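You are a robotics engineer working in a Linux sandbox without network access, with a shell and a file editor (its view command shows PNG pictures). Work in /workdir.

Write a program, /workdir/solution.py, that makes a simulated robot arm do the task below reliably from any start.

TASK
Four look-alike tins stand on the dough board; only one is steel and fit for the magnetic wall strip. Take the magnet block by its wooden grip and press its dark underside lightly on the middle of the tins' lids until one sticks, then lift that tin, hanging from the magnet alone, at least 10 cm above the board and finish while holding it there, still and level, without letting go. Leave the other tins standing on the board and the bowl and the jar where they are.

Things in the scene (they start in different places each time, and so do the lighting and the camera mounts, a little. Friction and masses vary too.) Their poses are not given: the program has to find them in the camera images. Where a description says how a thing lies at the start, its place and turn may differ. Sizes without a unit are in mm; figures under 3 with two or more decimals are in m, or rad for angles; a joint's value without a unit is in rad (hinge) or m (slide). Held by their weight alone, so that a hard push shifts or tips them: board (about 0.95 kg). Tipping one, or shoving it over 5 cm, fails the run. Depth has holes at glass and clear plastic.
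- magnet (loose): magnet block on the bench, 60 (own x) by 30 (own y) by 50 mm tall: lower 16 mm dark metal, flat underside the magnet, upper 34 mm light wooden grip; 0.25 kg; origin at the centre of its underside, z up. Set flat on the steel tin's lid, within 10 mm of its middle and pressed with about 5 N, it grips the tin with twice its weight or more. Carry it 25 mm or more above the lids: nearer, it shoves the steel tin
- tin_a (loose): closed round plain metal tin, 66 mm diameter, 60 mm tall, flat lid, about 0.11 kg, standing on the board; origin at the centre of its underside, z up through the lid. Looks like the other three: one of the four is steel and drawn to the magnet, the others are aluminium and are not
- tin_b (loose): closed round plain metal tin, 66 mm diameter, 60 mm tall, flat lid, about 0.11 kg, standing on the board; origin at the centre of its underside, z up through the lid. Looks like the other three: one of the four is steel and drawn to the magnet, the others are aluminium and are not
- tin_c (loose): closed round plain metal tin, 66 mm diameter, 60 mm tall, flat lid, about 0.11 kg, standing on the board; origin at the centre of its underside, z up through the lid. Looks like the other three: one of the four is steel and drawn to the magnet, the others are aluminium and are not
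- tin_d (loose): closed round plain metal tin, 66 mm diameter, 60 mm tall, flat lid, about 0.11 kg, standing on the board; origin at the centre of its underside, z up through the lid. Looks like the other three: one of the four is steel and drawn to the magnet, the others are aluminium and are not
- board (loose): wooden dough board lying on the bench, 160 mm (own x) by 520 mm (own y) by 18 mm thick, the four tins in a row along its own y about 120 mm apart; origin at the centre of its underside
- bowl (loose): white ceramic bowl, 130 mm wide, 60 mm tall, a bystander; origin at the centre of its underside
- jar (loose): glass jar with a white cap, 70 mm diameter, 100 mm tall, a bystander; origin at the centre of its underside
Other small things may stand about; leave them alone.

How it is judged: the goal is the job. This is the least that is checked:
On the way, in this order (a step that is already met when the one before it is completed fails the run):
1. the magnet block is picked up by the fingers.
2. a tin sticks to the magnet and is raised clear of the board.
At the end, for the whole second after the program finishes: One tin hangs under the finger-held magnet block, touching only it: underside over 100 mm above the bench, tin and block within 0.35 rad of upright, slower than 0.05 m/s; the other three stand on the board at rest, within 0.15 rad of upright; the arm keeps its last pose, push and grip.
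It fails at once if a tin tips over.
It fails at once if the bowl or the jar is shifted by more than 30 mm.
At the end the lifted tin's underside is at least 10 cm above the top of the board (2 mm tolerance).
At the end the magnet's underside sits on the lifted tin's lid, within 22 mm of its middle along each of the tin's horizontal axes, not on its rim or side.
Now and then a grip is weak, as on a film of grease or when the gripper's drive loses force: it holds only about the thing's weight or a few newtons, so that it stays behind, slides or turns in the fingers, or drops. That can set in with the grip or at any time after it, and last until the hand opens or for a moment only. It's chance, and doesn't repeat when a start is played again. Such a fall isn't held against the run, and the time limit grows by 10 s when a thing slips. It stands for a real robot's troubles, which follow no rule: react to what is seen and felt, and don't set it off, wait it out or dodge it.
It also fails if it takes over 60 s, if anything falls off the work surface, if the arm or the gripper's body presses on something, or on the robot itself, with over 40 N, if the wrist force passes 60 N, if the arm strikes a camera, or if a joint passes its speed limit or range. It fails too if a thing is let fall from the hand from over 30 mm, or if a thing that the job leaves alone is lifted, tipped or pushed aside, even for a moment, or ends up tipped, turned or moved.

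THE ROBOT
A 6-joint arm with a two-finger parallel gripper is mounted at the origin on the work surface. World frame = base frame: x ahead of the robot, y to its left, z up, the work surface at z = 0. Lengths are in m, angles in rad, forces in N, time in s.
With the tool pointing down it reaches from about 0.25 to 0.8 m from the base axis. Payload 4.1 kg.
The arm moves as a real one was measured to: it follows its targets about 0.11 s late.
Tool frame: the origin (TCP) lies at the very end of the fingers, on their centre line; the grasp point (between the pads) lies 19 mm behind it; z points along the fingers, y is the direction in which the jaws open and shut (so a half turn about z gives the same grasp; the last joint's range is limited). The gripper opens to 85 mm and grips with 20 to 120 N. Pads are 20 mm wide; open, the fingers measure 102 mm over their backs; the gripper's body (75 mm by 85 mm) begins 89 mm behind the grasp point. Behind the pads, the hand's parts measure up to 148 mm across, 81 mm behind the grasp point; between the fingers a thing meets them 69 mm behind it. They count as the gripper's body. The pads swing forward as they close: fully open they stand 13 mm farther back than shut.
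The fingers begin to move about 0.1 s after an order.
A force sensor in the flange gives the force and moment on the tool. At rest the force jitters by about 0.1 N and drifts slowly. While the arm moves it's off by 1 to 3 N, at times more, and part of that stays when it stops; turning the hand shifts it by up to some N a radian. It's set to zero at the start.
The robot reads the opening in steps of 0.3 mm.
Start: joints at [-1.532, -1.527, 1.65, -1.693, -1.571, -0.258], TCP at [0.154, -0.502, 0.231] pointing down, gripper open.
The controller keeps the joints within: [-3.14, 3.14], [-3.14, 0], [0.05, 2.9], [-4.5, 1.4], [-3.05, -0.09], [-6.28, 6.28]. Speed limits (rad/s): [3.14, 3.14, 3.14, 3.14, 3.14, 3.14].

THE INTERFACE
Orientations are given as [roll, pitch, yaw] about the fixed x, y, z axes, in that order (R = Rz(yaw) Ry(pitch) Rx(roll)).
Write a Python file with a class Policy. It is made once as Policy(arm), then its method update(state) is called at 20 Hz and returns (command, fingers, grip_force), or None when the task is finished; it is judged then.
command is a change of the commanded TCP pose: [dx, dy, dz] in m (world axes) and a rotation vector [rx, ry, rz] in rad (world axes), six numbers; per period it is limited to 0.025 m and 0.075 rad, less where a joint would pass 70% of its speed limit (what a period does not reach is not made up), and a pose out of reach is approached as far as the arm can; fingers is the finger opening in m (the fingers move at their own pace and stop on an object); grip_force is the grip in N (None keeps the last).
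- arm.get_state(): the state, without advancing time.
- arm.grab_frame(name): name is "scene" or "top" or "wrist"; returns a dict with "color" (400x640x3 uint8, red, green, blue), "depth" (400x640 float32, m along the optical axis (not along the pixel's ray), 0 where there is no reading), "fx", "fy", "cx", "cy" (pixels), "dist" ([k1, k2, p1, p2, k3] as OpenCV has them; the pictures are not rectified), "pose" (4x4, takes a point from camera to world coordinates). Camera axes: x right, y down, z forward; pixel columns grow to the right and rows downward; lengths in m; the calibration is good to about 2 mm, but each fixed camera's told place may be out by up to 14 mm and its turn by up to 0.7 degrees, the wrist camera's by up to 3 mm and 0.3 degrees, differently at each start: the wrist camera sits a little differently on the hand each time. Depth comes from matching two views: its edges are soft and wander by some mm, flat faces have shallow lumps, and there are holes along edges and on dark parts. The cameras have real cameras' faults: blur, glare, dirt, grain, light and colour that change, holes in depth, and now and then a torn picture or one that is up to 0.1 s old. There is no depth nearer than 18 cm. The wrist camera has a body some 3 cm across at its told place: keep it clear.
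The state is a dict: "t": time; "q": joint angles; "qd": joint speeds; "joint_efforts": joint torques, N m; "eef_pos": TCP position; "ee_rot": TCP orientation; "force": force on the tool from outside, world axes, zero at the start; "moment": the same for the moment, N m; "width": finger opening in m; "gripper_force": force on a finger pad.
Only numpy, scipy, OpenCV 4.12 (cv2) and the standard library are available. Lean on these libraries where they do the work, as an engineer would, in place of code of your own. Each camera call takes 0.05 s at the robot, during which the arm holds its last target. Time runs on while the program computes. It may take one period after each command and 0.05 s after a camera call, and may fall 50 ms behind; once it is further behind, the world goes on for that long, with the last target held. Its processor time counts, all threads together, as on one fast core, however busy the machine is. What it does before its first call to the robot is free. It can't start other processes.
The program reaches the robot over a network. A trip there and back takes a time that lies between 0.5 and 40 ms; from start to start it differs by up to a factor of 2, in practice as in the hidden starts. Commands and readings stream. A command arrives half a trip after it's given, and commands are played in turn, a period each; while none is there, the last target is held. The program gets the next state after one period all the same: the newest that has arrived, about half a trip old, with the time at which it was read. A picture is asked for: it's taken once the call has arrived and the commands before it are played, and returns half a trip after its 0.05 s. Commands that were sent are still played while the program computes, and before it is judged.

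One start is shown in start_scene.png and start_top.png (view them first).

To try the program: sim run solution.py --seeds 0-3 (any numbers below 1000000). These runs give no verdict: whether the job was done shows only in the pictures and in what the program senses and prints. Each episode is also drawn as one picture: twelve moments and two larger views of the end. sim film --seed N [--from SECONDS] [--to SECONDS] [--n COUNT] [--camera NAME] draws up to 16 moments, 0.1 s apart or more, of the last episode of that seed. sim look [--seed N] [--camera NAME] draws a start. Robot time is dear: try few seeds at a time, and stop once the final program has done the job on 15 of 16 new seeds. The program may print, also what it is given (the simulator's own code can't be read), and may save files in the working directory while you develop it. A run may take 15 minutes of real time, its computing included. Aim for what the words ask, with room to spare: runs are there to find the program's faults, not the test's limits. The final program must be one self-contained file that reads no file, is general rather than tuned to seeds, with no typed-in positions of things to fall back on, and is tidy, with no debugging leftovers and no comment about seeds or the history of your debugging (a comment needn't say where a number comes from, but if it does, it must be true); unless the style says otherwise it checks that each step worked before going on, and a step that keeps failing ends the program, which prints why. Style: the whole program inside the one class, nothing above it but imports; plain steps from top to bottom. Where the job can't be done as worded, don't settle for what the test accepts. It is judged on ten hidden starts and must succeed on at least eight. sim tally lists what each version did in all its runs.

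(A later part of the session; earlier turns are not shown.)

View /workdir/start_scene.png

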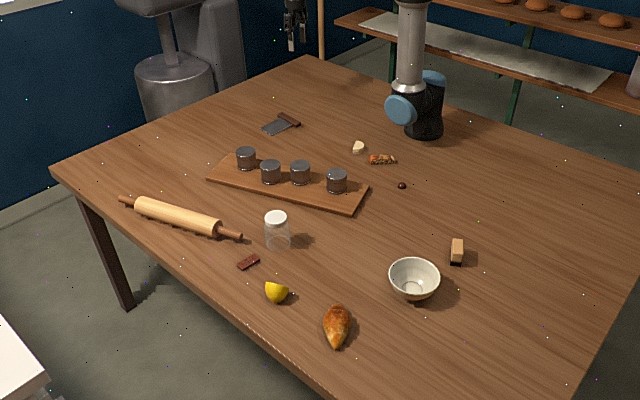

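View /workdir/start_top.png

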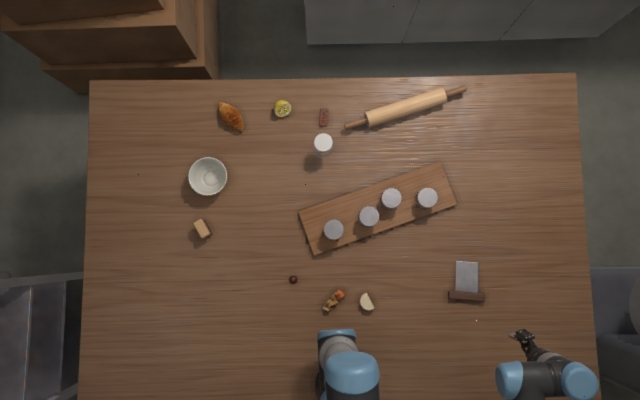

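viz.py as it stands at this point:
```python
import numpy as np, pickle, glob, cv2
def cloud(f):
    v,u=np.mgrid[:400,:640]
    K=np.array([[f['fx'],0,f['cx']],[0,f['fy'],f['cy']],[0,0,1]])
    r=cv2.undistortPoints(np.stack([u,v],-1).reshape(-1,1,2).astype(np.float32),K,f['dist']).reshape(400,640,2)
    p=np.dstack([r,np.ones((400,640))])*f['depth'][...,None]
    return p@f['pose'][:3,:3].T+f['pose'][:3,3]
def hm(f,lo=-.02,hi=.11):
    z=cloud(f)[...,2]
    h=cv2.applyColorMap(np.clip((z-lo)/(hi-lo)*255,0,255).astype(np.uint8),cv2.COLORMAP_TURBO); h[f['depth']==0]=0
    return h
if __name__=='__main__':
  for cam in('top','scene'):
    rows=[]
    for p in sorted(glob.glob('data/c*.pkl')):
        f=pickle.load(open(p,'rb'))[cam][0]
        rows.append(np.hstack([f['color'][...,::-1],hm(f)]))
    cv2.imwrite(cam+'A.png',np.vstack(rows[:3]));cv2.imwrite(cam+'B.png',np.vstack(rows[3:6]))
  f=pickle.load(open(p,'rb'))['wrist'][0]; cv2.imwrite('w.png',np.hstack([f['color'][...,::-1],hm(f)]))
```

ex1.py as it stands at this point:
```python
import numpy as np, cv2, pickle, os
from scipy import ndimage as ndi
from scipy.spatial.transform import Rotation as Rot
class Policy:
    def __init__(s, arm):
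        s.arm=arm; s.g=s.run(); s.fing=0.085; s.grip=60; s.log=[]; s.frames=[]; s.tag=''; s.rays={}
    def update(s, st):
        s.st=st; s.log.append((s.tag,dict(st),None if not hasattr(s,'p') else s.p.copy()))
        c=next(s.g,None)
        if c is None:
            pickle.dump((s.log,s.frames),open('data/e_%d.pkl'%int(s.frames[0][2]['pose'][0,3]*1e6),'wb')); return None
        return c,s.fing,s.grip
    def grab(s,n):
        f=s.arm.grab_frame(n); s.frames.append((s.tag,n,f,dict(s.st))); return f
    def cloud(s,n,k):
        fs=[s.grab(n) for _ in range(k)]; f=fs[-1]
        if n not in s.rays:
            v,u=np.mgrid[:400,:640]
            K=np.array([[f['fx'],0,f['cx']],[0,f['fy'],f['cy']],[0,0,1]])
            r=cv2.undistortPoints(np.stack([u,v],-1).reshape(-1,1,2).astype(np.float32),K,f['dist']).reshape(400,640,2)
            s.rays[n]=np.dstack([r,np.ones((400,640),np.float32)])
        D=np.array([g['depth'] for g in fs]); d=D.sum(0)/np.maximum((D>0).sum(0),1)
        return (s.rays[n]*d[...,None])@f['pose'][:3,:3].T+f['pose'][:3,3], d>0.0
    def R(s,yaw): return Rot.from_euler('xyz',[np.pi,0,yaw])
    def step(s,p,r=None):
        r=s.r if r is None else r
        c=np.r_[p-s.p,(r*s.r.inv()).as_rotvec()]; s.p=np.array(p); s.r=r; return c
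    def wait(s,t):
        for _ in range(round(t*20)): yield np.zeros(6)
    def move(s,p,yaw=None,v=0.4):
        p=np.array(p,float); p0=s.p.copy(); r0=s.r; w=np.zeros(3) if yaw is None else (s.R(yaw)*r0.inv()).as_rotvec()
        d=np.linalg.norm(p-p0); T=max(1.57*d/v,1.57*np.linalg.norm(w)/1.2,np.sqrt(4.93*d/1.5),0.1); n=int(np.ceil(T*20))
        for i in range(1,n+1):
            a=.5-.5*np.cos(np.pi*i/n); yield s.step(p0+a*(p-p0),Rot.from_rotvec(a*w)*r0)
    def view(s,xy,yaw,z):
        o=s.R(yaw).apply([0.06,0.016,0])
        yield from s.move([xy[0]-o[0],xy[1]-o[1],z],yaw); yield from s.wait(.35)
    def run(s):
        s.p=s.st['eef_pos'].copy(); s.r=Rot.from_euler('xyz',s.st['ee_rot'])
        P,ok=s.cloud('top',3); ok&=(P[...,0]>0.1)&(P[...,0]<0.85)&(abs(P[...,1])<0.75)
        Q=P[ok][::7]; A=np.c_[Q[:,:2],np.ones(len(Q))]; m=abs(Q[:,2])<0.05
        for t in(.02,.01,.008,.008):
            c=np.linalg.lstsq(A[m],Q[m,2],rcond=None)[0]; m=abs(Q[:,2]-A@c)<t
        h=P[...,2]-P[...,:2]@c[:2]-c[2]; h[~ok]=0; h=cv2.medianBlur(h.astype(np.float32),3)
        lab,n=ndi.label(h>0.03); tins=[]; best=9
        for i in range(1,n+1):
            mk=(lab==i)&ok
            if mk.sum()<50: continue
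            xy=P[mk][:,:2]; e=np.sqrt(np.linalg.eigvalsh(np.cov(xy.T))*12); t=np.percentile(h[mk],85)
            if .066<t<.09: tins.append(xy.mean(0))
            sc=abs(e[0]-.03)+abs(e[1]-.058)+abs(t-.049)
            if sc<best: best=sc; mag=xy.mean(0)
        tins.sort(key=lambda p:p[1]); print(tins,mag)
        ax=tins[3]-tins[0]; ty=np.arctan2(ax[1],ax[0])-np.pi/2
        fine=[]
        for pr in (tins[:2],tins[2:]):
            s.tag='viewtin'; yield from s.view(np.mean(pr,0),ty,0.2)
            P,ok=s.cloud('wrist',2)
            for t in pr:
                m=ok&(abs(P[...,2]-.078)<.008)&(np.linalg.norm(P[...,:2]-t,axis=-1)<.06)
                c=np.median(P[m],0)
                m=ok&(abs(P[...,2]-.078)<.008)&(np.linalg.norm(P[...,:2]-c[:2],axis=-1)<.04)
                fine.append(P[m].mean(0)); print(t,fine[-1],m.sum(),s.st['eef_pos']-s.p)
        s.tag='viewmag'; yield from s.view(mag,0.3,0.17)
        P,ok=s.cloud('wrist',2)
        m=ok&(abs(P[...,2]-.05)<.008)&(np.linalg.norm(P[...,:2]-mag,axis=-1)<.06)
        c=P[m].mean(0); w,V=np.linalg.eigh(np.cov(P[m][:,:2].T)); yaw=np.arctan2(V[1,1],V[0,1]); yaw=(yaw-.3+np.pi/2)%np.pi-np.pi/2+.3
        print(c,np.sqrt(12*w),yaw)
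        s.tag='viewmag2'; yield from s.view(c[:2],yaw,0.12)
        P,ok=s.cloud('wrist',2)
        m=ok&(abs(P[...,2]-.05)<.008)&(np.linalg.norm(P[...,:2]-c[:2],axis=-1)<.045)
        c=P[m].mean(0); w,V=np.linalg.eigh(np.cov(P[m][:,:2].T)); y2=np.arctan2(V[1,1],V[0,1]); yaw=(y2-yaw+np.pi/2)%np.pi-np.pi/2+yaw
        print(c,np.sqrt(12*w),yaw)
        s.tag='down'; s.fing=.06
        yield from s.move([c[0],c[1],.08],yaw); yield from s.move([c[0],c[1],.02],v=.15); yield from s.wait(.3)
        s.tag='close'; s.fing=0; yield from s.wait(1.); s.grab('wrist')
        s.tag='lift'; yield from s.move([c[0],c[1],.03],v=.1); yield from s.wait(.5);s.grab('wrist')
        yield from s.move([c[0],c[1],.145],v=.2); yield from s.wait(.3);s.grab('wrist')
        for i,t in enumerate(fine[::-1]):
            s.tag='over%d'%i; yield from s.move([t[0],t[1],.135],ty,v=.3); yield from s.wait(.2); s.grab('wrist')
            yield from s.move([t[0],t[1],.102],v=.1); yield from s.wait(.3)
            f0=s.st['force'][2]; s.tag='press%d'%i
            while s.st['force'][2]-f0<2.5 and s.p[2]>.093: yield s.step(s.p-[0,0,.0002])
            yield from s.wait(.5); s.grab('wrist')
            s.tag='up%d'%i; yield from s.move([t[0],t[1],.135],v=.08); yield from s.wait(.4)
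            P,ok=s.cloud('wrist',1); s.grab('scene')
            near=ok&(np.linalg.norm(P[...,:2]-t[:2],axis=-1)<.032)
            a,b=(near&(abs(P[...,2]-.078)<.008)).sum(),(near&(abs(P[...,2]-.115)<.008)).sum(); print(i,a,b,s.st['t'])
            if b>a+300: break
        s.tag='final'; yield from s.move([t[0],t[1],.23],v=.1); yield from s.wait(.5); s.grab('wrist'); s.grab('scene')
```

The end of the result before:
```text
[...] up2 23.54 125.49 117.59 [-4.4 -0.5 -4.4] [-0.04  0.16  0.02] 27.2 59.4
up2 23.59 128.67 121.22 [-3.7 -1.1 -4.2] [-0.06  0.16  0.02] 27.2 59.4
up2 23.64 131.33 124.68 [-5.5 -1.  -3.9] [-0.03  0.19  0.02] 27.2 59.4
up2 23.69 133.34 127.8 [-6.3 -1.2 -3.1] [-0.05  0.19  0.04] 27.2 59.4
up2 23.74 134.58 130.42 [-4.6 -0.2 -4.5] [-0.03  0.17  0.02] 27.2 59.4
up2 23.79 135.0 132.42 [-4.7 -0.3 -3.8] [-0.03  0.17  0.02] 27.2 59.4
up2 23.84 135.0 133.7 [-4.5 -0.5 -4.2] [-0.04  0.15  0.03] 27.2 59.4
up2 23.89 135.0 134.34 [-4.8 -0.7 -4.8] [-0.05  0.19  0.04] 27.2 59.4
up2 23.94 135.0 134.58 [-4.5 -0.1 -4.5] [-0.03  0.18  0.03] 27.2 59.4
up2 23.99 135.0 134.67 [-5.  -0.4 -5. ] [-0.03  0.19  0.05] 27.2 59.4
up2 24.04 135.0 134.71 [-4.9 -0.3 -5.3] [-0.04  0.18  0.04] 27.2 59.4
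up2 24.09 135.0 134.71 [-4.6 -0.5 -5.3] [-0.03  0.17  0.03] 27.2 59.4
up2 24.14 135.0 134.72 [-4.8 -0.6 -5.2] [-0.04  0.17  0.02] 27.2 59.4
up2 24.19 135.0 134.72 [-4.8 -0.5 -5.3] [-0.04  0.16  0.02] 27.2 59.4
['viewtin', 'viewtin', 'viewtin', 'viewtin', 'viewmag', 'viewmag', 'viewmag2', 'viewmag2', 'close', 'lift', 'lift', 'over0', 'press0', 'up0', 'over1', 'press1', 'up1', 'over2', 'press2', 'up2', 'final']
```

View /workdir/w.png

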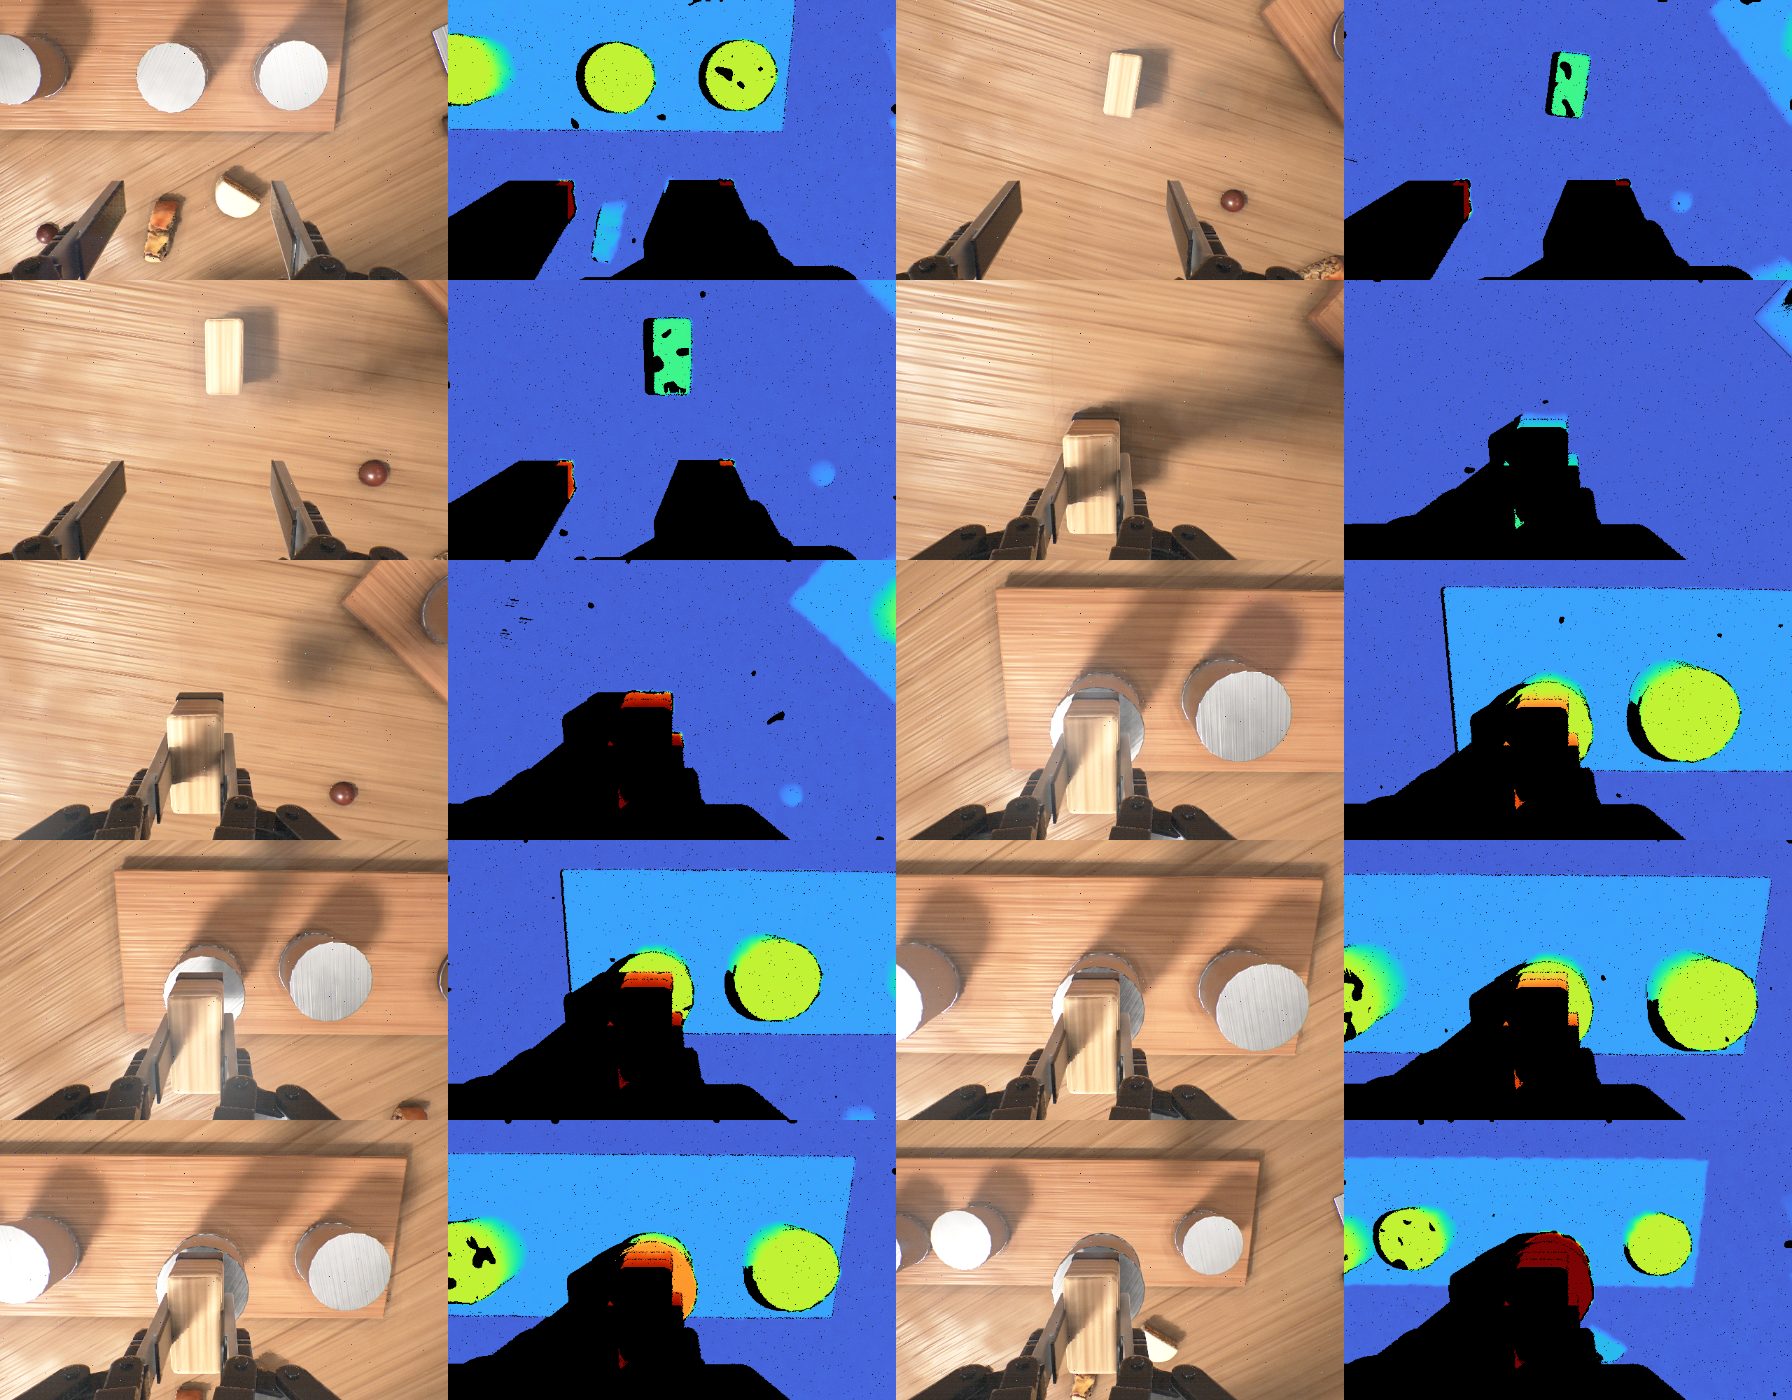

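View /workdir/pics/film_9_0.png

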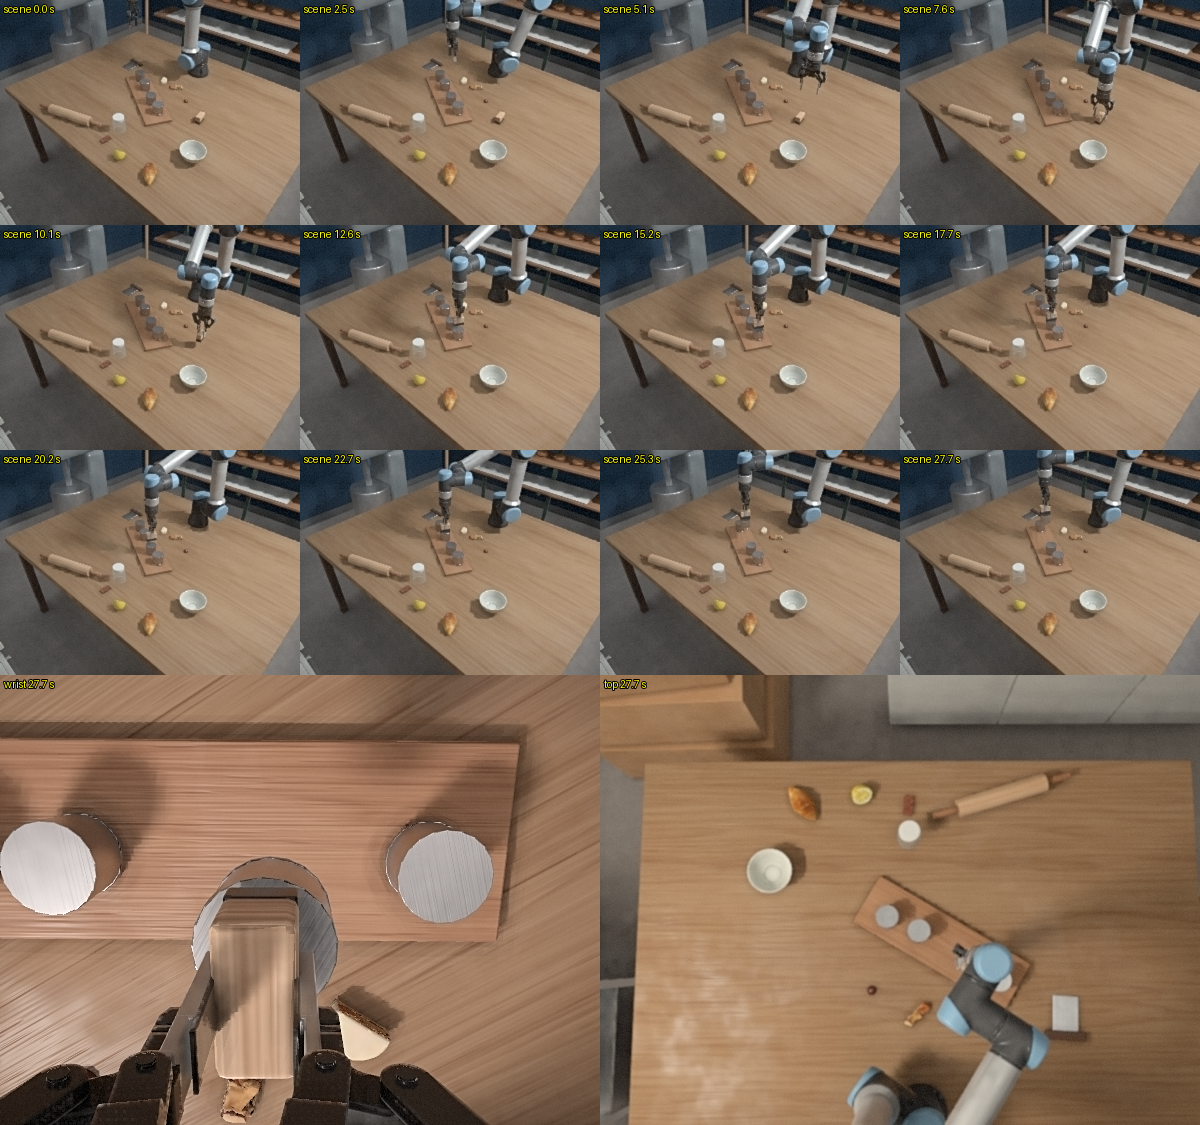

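```bash
cd /workdir; cat > t3.py <<'E'
import pickle,numpy as np,cv2,sys
from viz import hm
ims=[]
for fn,k in(('447034',2),('419634',2),('438076',0)):
  log,fr=pickle.load(open('data/e_%s.pkl'%fn,'rb'))
  i=[j for j,l in enumerate(log) if l[0]=='press%d'%k][0]
  print(fn)
  for t,s,p in log[i-16:i+10]:
    print(t,round(s['t'],2),round(p[2]*1e3,2),round(s['eef_pos'][2]*1e3,2),s['force'].round(1),s['moment'].round(2),round(s['width']*1e3,1),round(s['gripper_force'],1),s['ee_rot'].round(3))
  w={t:f for t,n,f,s in fr if n=='wrist'}
  ims.append(np.hstack([cv2.resize(w[t]['color'][120:400,180:400,::-1],None,fx=2,fy=2) for t in('over%d'%k,'press%d'%k,'up%d'%k,'final')]))
cv2.imwrite('w.png',np.vstack(ims))
E
python3 t3.py
```

View /workdir/w.png

```text
447034
over2 21.64 132.38 134.55 [-4.5  0.6 -3.2] [-0.    0.16  0.04] 27.2 59.3 [-3.142  0.    -0.529]
over2 21.69 129.31 133.62 [-5.   0.1 -2. ] [-0.    0.17  0.03] 27.2 59.3 [-3.142  0.    -0.529]
over2 21.74 125.35 131.68 [-4.5  0.3 -1.9] [0.01 0.16 0.03] 27.2 59.3 [-3.142  0.    -0.529]
over2 21.79 120.85 128.77 [-4.7  0.4 -1.5] [-0.    0.18  0.04] 27.2 59.3 [-3.142  0.    -0.529]
over2 21.84 116.15 125.11 [-4.8 -0.2 -1.7] [-0.02  0.19  0.05] 27.2 59.3 [-3.142  0.    -0.529]
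over2 21.89 111.65 120.88 [-4.6 -1.3 -2.5] [-0.05  0.16  0.02] 27.2 59.3 [-3.142  0.    -0.529]
over2 21.94 107.69 116.43 [-4.7  0.2 -2. ] [-0.    0.18  0.03] 27.2 59.3 [-3.142  0.    -0.529]
over2 21.99 104.62 112.13 [-4.9 -0.6 -2.2] [-0.02  0.17  0.03] 27.2 59.3 [-3.142e+00  1.000e-03 -5.290e-01]
over2 22.04 102.67 108.34 [-5.  -0.3 -1.9] [-0.01  0.17  0.03] 27.2 59.4 [-3.142e+00  1.000e-03 -5.290e-01]
over2 22.09 102.0 105.71 [-4.  -0.5  2.9] [-0.03 -0.17  0.02] 27.2 59.9 [-3.141 -0.    -0.529]
over2 22.14 102.0 104.26 [-4.7  1.1 15.7] [0.49 0.16 0.01] 27.2 61.2 [-3.141e+00 -2.000e-03 -5.290e-01]
over2 22.19 102.0 103.65 [-6.8  2.3 19.4] [0.81 0.71 0.03] 27.2 61.6 [-3.141e+00 -3.000e-03 -5.290e-01]
over2 22.24 102.0 103.38 [-7.4  2.4 18.9] [0.8  0.71 0.03] 27.2 61.5 [-3.141e+00 -3.000e-03 -5.290e-01]
over2 22.29 102.0 103.24 [-7.   2.  17.7] [0.74 0.6  0.02] 27.2 61.4 [-3.141e+00 -3.000e-03 -5.290e-01]
over2 22.34 102.0 103.17 [-6.5  2.1 17.2] [0.69 0.53 0.04] 27.2 61.4 [-3.141e+00 -3.000e-03 -5.290e-01]
over2 22.39 102.0 103.12 [-6.6  1.8 16.8] [0.67 0.5  0.03] 27.2 61.3 [-3.141e+00 -3.000e-03 -5.290e-01]
press2 22.44 101.8 103.09 [-6.4  2.1 16.9] [0.68 0.51 0.04] 27.2 61.3 [-3.141e+00 -3.000e-03 -5.290e-01]
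press2 22.49 101.6 103.05 [-7.1  2.4 18.7] [0.78 0.66 0.05] 27.2 61.5 [-3.141e+00 -3.000e-03 -5.290e-01]
press2 22.54 101.4 102.99 [-7.4  2.3 20.8] [0.87 0.84 0.05] 27.2 61.7 [-3.141e+00 -3.000e-03 -5.290e-01]
press2 22.59 101.4 102.91 [-8.3  2.8 23.4] [1.   1.07 0.04] 27.2 61.9 [-3.141 -0.004 -0.529]
press2 22.64 101.4 102.87 [-8.6  2.8 23.4] [1.02 1.13 0.03] 27.2 61.9 [-3.142 -0.004 -0.529]
press2 22.69 101.4 102.84 [-8.5  2.8 23.2] [1.03 1.11 0.05] 27.2 61.9 [-3.142 -0.004 -0.529]
press2 22.74 101.4 102.82 [-8.3  2.6 23.2] [0.99 1.11 0.05] 27.2 61.9 [-3.142 -0.004 -0.529]
press2 22.79 101.4 102.81 [-8.3  2.9 22.9] [1.   1.1  0.07] 27.2 61.9 [-3.142 -0.004 -0.529]
press2 22.84 101.4 102.81 [-8.2  2.8 22.9] [1.   1.08 0.03] 27.2 61.9 [-3.142 -0.004 -0.529]
press2 22.89 101.4 102.8 [-8.1  3.  23.1] [0.99 1.07 0.04] 27.2 61.9 [-3.142 -0.004 -0.529]
419634
over2 22.42 132.38 134.52 [ 1.4  6.  -1.8] [ 0.02 -0.    0.11] 27.2 59.4 [-3.141  0.     0.097]
over2 22.47 129.31 133.61 [ 1.7  5.9 -1.2] [ 0.04 -0.01  0.09] 27.2 59.4 [-3.141  0.     0.097]
over2 22.52 125.35 131.66 [ 1.3  5.6 -0.9] [ 0.02 -0.01  0.09] 27.2 59.4 [-3.142  0.     0.097]
over2 22.57 120.85 128.82 [ 1.7  6.5 -1.2] [ 0.01 -0.02  0.11] 27.2 59.4 [-3.142  0.     0.097]
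over2 22.62 116.15 125.13 [ 1.6  5.7 -1.5] [ 0.03 -0.01  0.11] 27.2 59.4 [-3.142  0.     0.097]
over2 22.67 111.65 120.86 [ 1.7  5.3 -1.9] [ 0.02 -0.03  0.1 ] 27.2 59.4 [-3.141  0.     0.097]
over2 22.72 107.69 116.36 [ 1.4  5.4 -2.3] [ 0.02 -0.    0.11] 27.2 59.4 [-3.141  0.     0.097]
over2 22.77 104.62 112.08 [ 2.   5.6 -1.7] [ 0.01 -0.03  0.09] 27.2 59.4 [-3.141e+00  1.000e-03  9.700e-02]
over2 22.82 102.67 108.37 [ 0.4  5.2 12.1] [0.13 0.33 0.08] 27.2 61.2 [-3.141e+00  1.000e-03  9.700e-02]
over2 22.87 102.0 106.11 [3.  3.1 9.4] [-0.81 -0.3   0.09] 27.2 60.6 [ 3.141e+00 -1.000e-03  9.700e-02]
over2 22.92 102.0 104.45 [ 3.   3.4 10.4] [-0.89 -0.39  0.1 ] 27.2 61.0 [ 3.14e+00 -2.00e-03  9.70e-02]
over2 22.97 102.0 103.59 [ 1.6  3.4 11.5] [-1.09 -0.19  0.13] 27.2 61.0 [ 3.14e+00 -2.00e-03  9.70e-02]
over2 23.02 102.0 103.25 [ 1.8  3.4 11. ] [-1.2  -0.28  0.1 ] 27.2 60.9 [ 3.139e+00 -2.000e-03  9.700e-02]
over2 23.07 102.0 103.1 [ 1.8  4.1 10.5] [-1.14 -0.34  0.11] 27.2 60.8 [ 3.139e+00 -2.000e-03  9.700e-02]
over2 23.12 102.0 103.02 [ 2.   3.5 10.1] [-1.11 -0.38  0.08] 27.2 60.8 [ 3.139e+00 -2.000e-03  9.700e-02]
over2 23.17 102.0 102.98 [2.1 3.6 9.8] [-1.1 -0.4  0.1] 27.2 60.7 [ 3.139e+00 -2.000e-03  9.700e-02]
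press2 23.22 101.8 102.94 [2.4 3.5 9.6] [-1.09 -0.38  0.08] 27.2 60.7 [ 3.139e+00 -2.000e-03  9.700e-02]
press2 23.27 101.6 102.89 [ 1.7  3.9 11.3] [-1.02 -0.25  0.08] 27.2 60.8 [ 3.139e+00 -2.000e-03  9.700e-02]
press2 23.32 101.4 102.83 [ 0.8  3.9 13.3] [-0.94 -0.03  0.07] 27.2 61.0 [ 3.139e+00 -3.000e-03  9.700e-02]
press2 23.37 101.4 102.77 [ 0.3  4.  15.3] [-0.84  0.18  0.08] 27.2 61.2 [ 3.139e+00 -3.000e-03  9.700e-02]
press2 23.42 101.4 102.74 [ 0.3  4.3 15.7] [-0.82  0.24  0.07] 27.2 61.3 [ 3.139e+00 -3.000e-03  9.700e-02]
press2 23.47 101.4 102.71 [ 0.2  4.3 15.7] [-0.81  0.23  0.07] 27.2 61.3 [ 3.139e+00 -3.000e-03  9.700e-02]
press2 23.52 101.4 102.7 [ 0.6  4.3 15.3] [-0.82  0.19  0.08] 27.2 61.3 [ 3.139e+00 -3.000e-03  9.700e-02]
press2 23.57 101.4 102.69 [ 0.2  4.4 15.2] [-0.83  0.17  0.07] 27.2 61.3 [ 3.139e+00 -3.000e-03  9.700e-02]
press2 23.62 101.4 102.68 [ 0.5  4.3 15.4] [-0.84  0.18  0.07] 27.2 61.3 [ 3.139e+00 -3.000e-03  9.700e-02]
press2 23.67 101.4 102.68 [ 0.4  4.3 15.1] [-0.83  0.16  0.07] 27.2 61.3 [ 3.139e+00 -3.000e-03  9.700e-02]
438076
over0 13.35 132.38 134.5 [-0.1 -0.  -2.3] [-0.03  0.01  0.01] 27.2 59.6 [ 3.141  0.    -0.879]
over0 13.4 129.31 133.59 [-0.1 -0.3 -1.3] [-0.01 -0.   -0.  ] 27.2 59.6 [ 3.141  0.    -0.879]
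over0 13.45 125.35 131.65 [-0.8  0.2 -1.6] [-0.01  0.01 -0.02] 27.2 59.6 [ 3.141  0.    -0.879]
over0 13.5 120.85 128.81 [ 0.2  0.3 -1.3] [-0.02  0.   -0.02] 27.2 59.5 [ 3.142  0.    -0.879]
over0 13.55 116.15 125.11 [ 0.1  0.5 -2. ] [-0.03  0.02 -0.01] 27.2 59.5 [ 3.142  0.    -0.879]
over0 13.6 111.65 120.86 [ 0.4  0.2 -2.2] [-0.02  0.02 -0.02] 27.2 59.5 [ 3.141  0.    -0.879]
over0 13.65 107.69 116.4 [ 1.1  0.5 -2.2] [-0.01  0.    0.  ] 27.2 59.5 [ 3.141  0.    -0.879]
over0 13.7 104.62 112.08 [-0.1 -0.7 -2.8] [-0. -0. -0.] 27.2 59.5 [ 3.141e+00  1.000e-03 -8.790e-01]
over0 13.75 102.67 108.27 [ 0.5  0.3 -3. ] [-0.   -0.01 -0.01] 27.2 59.5 [ 3.141e+00  1.000e-03 -8.790e-01]
over0 13.8 102.0 105.6 [2.9 1.5 5.2] [ 0.49 -0.71  0.01] 27.2 60.2 [-3.141  0.    -0.879]
over0 13.85 102.0 104.35 [-1.4  2.3 18.1] [0.94 0.53 0.03] 27.2 61.5 [-3.14e+00 -1.00e-03 -8.79e-01]
over0 13.9 102.0 103.89 [-2.3  3.4 19.9] [1.05 0.86 0.02] 27.2 61.7 [-3.14e+00 -2.00e-03 -8.79e-01]
over0 13.95 102.0 103.69 [-2.6  3.3 19.2] [1.04 0.88 0.04] 27.2 61.6 [-3.14e+00 -2.00e-03 -8.79e-01]
over0 14.0 102.0 103.6 [-2.5  3.  18.5] [1.02 0.79 0.03] 27.2 61.6 [-3.14e+00 -3.00e-03 -8.79e-01]
over0 14.05 102.0 103.54 [-2.   3.3 18.4] [1.02 0.78 0.03] 27.2 61.6 [-3.14e+00 -3.00e-03 -8.79e-01]
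over0 14.1 102.0 103.52 [-2.1  3.2 18.2] [1.01 0.73 0.02] 27.2 61.5 [-3.14e+00 -3.00e-03 -8.79e-01]
press0 14.15 101.8 103.49 [-2.2  3.3 18.1] [1.01 0.77 0.01] 27.2 61.5 [-3.14e+00 -3.00e-03 -8.79e-01]
press0 14.2 101.6 103.45 [-2.8  3.3 19.6] [1.07 0.92 0.02] 27.2 61.6 [-3.14e+00 -3.00e-03 -8.79e-01]
press0 14.25 101.4 103.4 [-3.2  3.7 21.4] [1.13 1.13 0.03] 27.2 61.8 [-3.14e+00 -3.00e-03 -8.79e-01]
press0 14.3 101.4 103.33 [-3.8  4.1 23.1] [1.17 1.31 0.02] 27.2 61.9 [-3.139e+00 -3.000e-03 -8.790e-01]
press0 14.35 101.4 103.29 [-4.2  4.  23.2] [1.16 1.34 0.03] 27.2 61.9 [-3.139e+00 -3.000e-03 -8.790e-01]
press0 14.4 101.4 103.26 [-4.   3.9 23.1] [1.15 1.34 0.03] 27.2 61.9 [-3.139e+00 -3.000e-03 -8.790e-01]
press0 14.45 101.4 103.26 [-3.9  4.  23. ] [1.13 1.33 0.03] 27.2 61.9 [-3.139e+00 -3.000e-03 -8.790e-01]
press0 14.5 101.4 103.24 [-4.1  3.7 22.9] [1.13 1.32 0.02] 27.2 61.9 [-3.139e+00 -3.000e-03 -8.790e-01]
press0 14.55 101.4 103.24 [-4.   4.  22.8] [1.14 1.32 0.03] 27.2 61.9 [-3.139e+00 -3.000e-03 -8.790e-01]
press0 14.6 101.4 103.24 [-3.8  4.  22.9] [1.13 1.32 0.02] 27.2 61.9 [-3.139e+00 -3.000e-03 -8.790e-01]
```

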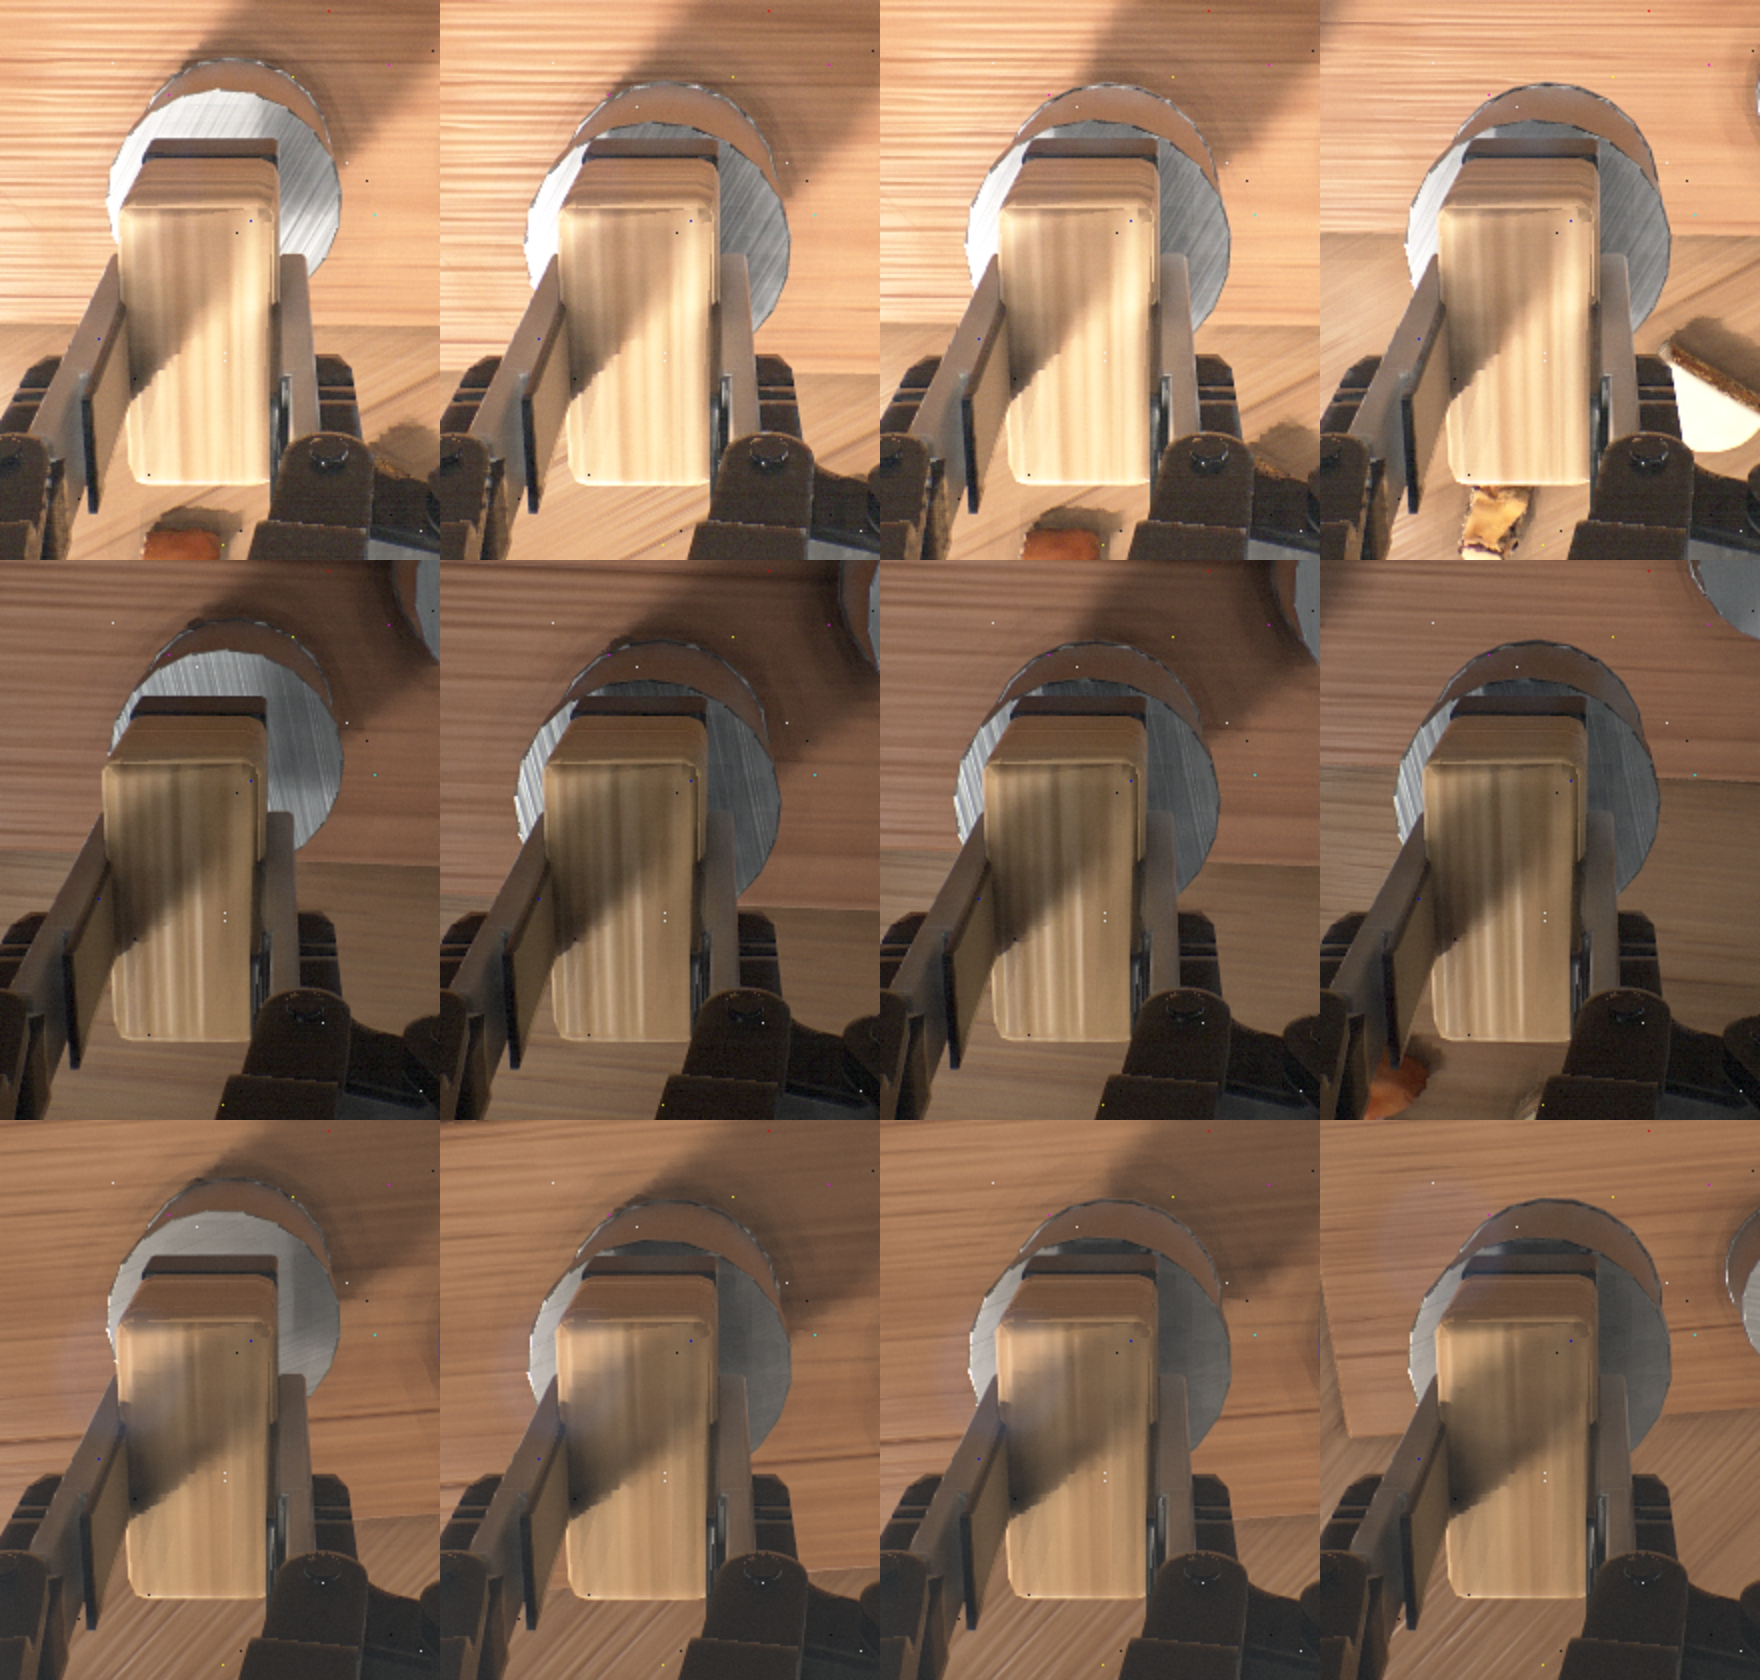

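```bash
cd /workdir; cat > t4.py <<'E'
import pickle,numpy as np,cv2,sys
from viz import cloud
from scipy.spatial.transform import Rotation as Rot
np.set_printoptions(suppress=True,linewidth=150)
for fn,k in(('447034',2),('419634',2),('438076',0)):
  log,fr=pickle.load(open('data/e_%s.pkl'%fn,'rb'))
  for t,n,f,s in fr:
    if n!='wrist' or t.startswith('view'): continue
    P=cloud(f); R=Rot.from_euler('xyz',s['ee_rot']).as_matrix(); T=(P-s['eef_pos'])@R; ok=f['depth']>0
    r=np.hypot(T[...,0],T[...,1])
    m=ok&(r<.030)&(T[...,1]>.018)&(T[...,2]>.008)&(T[...,2]<.07)
    e=ok&(abs(T[...,1])<.010)&(T[...,0]>.015)&(T[...,0]<.045)&(T[...,2]>-.012)&(T[...,2]<.012)
    out=''
    if e.sum()>30:
      c=np.polyfit(T[e][:,2],T[e][:,0],1); out='end n%d x %.1f slope %.3f'%(e.sum(),np.median(T[e][:,0])*1e3,c[0])
    if m.sum()>30:
      Q=T[m]; c=np.linalg.lstsq(np.c_[Q[:,:2],np.ones(len(Q))],Q[:,2],rcond=None)[0]
      out+=' lid n%d z %.1f slopes %s'%(m.sum(),np.median(Q[:,2])*1e3,c[:2].round(3))
    print(fn,t,round(s['eef_pos'][2]*1e3,1),out)
E
python3 t4.py; sim film --seed 0 --from 21.9 --to 23.4 --n 12 --camera wrist
```

```text
447034 close 20.4 end n667 x 28.5 slope -0.016 lid n1188 z 20.0 slopes [0.04  0.064]
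447034 lift 29.8 end n699 x 28.8 slope -0.004 lid n1173 z 29.3 slopes [0.073 0.106]
447034 lift 144.8 end n679 x 28.4 slope -0.010
447034 over0 134.7 end n708 x 28.6 slope 0.002 lid n1122 z 56.2 slopes [0.103 0.135]
447034 press0 98.6 end n670 x 28.6 slope -0.012 lid n1200 z 20.1 slopes [0.039 0.084]
447034 up0 134.8 end n666 x 28.6 slope -0.013 lid n1104 z 56.2 slopes [0.082 0.121]
447034 over1 134.8 end n703 x 28.5 slope -0.000 lid n1147 z 56.3 slopes [0.071 0.082]
447034 press1 98.6 end n668 x 28.5 slope -0.013 lid n1173 z 20.1 slopes [0.053 0.093]
447034 up1 134.8 end n687 x 28.4 slope -0.009 lid n1163 z 56.2 slopes [0.11  0.154]
447034 over2 134.8 end n714 x 28.3 slope 0.003 lid n1123 z 56.2 slopes [0.043 0.023]
447034 press2 102.8 end n666 x 28.5 slope -0.018 lid n1172 z 24.3 slopes [0.048 0.049]
447034 up2 134.7 end n680 x 28.5 slope -0.005 lid n1197 z 25.2 slopes [0.068 0.09 ]
447034 final 229.7 end n673 x 28.3 slope -0.019 lid n1219 z 25.2 slopes [0.207 0.075]
419634 close 20.5 end n633 x 28.8 slope -0.026 lid n1453 z 20.8 slopes [0.021 0.088]
419634 lift 29.8 end n622 x 29.0 slope -0.036 lid n1416 z 30.0 slopes [0.033 0.123]
419634 lift 144.7 end n659 x 28.9 slope -0.016
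419634 over0 134.7 end n634 x 29.0 slope -0.026 lid n1186 z 57.0 slopes [0.056 0.132]
419634 press0 98.6 end n634 x 29.0 slope -0.018 lid n1442 z 20.8 slopes [0.021 0.072]
419634 up0 134.8 end n642 x 29.1 slope -0.034 lid n1198 z 57.0 slopes [0.06  0.237]
419634 over1 134.8 end n636 x 29.0 slope -0.028 lid n1198 z 57.0 slopes [0.055 0.213]
419634 press1 98.6 end n590 x 29.0 slope -0.018 lid n1454 z 20.8 slopes [0.019 0.064]
419634 up1 134.8 end n639 x 29.1 slope -0.026 lid n1189 z 57.0 slopes [0.064 0.157]
419634 over2 134.7 end n615 x 29.0 slope -0.032 lid n1209 z 56.9 slopes [0.062 0.333]
419634 press2 102.7 end n624 x 29.0 slope -0.026 lid n1635 z 25.3 slopes [0.365 0.213]
419634 up2 134.7 end n656 x 29.0 slope -0.011 lid n1526 z 26.6 slopes [0.301 0.23 ]
419634 final 229.7 end n634 x 29.0 slope -0.027 lid n1534 z 26.6 slopes [0.278 0.333]
438076 close 20.5 end n662 x 28.9 slope -0.017 lid n1217 z 22.1 slopes [0.051 0.126]
438076 lift 29.8 end n656 x 29.0 slope -0.015 lid n1230 z 31.3 slopes [0.058 0.12 ]
438076 lift 144.7 end n664 x 28.7 slope -0.020
438076 over0 134.7 end n669 x 28.8 slope -0.014 lid n1164 z 58.3 slopes [0.092 0.234]
438076 press0 103.2 end n647 x 28.7 slope -0.025 lid n1217 z 26.9 slopes [0.069 0.115]
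438076 up0 134.6 end n667 x 28.8 slope -0.014 lid n1212 z 27.4 slopes [0.083 0.106]
438076 final 229.6 end n644 x 29.0 slope -0.026 lid n1228 z 27.4 slopes [0.076 0.105]
picture: /workdir/pics/part_0_0.png
```

View /workdir/pics/part_0_0.png

```bash
cd /workdir; python3 - <<'E'
s=open('ex1.py').read()
s=s.replace("yield from s.move([t[0],t[1],.102],v=.1); yield from s.wait(.3)","yield from s.move([t[0],t[1],.120],v=.1); yield from s.wait(.3)")
s=s.replace("while s.st['force'][2]-f0<2.5 and s.p[2]>.093: yield s.step(s.p-[0,0,.0002])","""while s.st['force'][2]-f0<5 and s.p[2]>.093:
                yield s.step(s.p-[0,0,.0002])
                if round(s.p[2]/.0002)%10==0: s.grab('wrist')""")
s=s.replace("data/e_","data/f_")
open('ex2.py','w').write(s)
E
sim run ex2.py --seeds 2; cat > t5.py <<'E'
import pickle,numpy as np,cv2,sys
np.set_printoptions(suppress=True,linewidth=150)
log,fr=pickle.load(open('data/f_438076.pkl','rb'))
for t,s,p in log:
  if t=='press0':
    print(t,round(s['t'],2),round(p[2]*1e3,2),round(s['eef_pos'][2]*1e3,2),s['force'].round(1),s['moment'].round(2))
E
python3 t5.py; sed -e "s/(('447034',2),('419634',2),('438076',0))/(('438076',0),)/; s/e_%s/f_%s/" t4.py | python3 -
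```

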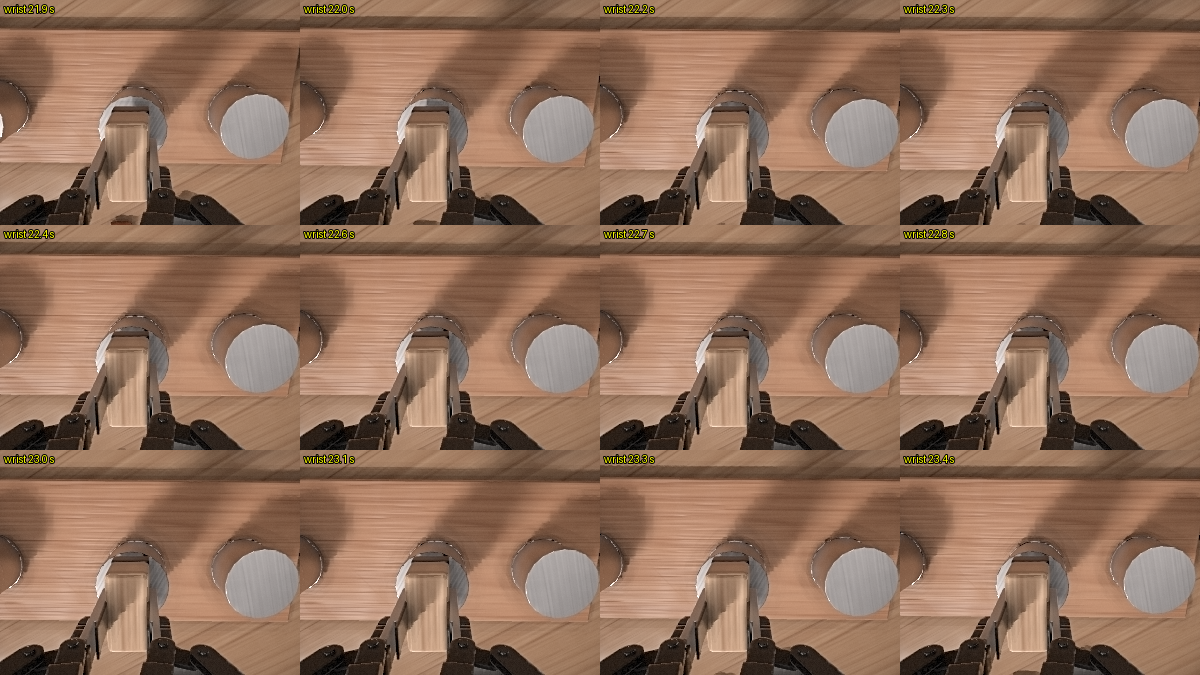

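```text
seed 2: stopped at 49.49 s: the program stopped with an error, or used up its computing time (49.49 s)
  peaks (forces smoothed over 0.04 s; joint_speed as a share of its limit): {'wrist_N': 9.0, 'joint_speed': 0.27}
  printed:
    Traceback (most recent call last):
      File "/workdir/ex2.py", line 11, in update
        pickle.dump((s.log,s.frames),open('data/f_%d.pkl'%int(s.frames[0][2]['pose'][0,3]*1e6),'wb')); return None
        ~~~~~~~~~~~^^^^^^^^^^^^^^^^^^^^^^^^^^^^^^^^^^^^^^^^^^^^^^^^^^^^^^^^^^^^^^^^^^^^^^^^^^^^^^^^^^
    OSError: [Errno 27] File too large
    [array([ 0.32409716, -0.31198473]), array([ 0.45009097, -0.24433717]), array([ 0.49061472, -0.14008055]), array([ 0.58723484, -0.09403775])] [0.56306294 0.30762927]
    [ 0.32409716 -0.31198473] [ 0.31018449 -0.3154292   0.0765121 ] 7361 [ 3.72282926e-07 -2.37253261e-06  7.15844293e-06]
    [ 0.45009097 -0.24433717] [ 0.43307606 -0.2464932   0.07562379] 7720 [ 3.72282926e-07 -2.37253261e-06  7.15844293e-06]
    [ 0.49061472 -0.14008055] [ 0.47592732 -0.14478562  0.07641367] 7361 [-1.23912865e-05  5.97561501e-06 -1.32207842e-05]
    [ 0.58723484 -0.09403775] [ 0.56912836 -0.09716916  0.07583542] 7607 [-1.23912865e-05  5.97561501e-06 -1.32207842e-05]
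    [0.5453867  0.30680592 0.04773171] [0.02830681 0.05723199] 0.5225067259405478
    [0.54573211 0.30620026 0.04784529] [0.02920967 0.05759927] 0.4992473083501967
    0 2934 305 19.4833
    1 3023 301 28.675
    2 2915 305 37.925
    3 3067 282 47.275
seed 2 drawn, picture: /workdir/pics/film_10_2.png
1 run
Traceback (most recent call last):
  File "/workdir/t5.py", line 3, in <module>
    log,fr=pickle.load(open('data/f_438076.pkl','rb'))
           ~~~~~~~~~~~^^^^^^^^^^^^^^^^^^^^^^^^^^^^^^^^
_pickle.UnpicklingError: pickle data was truncated
Traceback (most recent call last):
  File "<stdin>", line 6, in <module>
_pickle.UnpicklingError: pickle data was truncated
```

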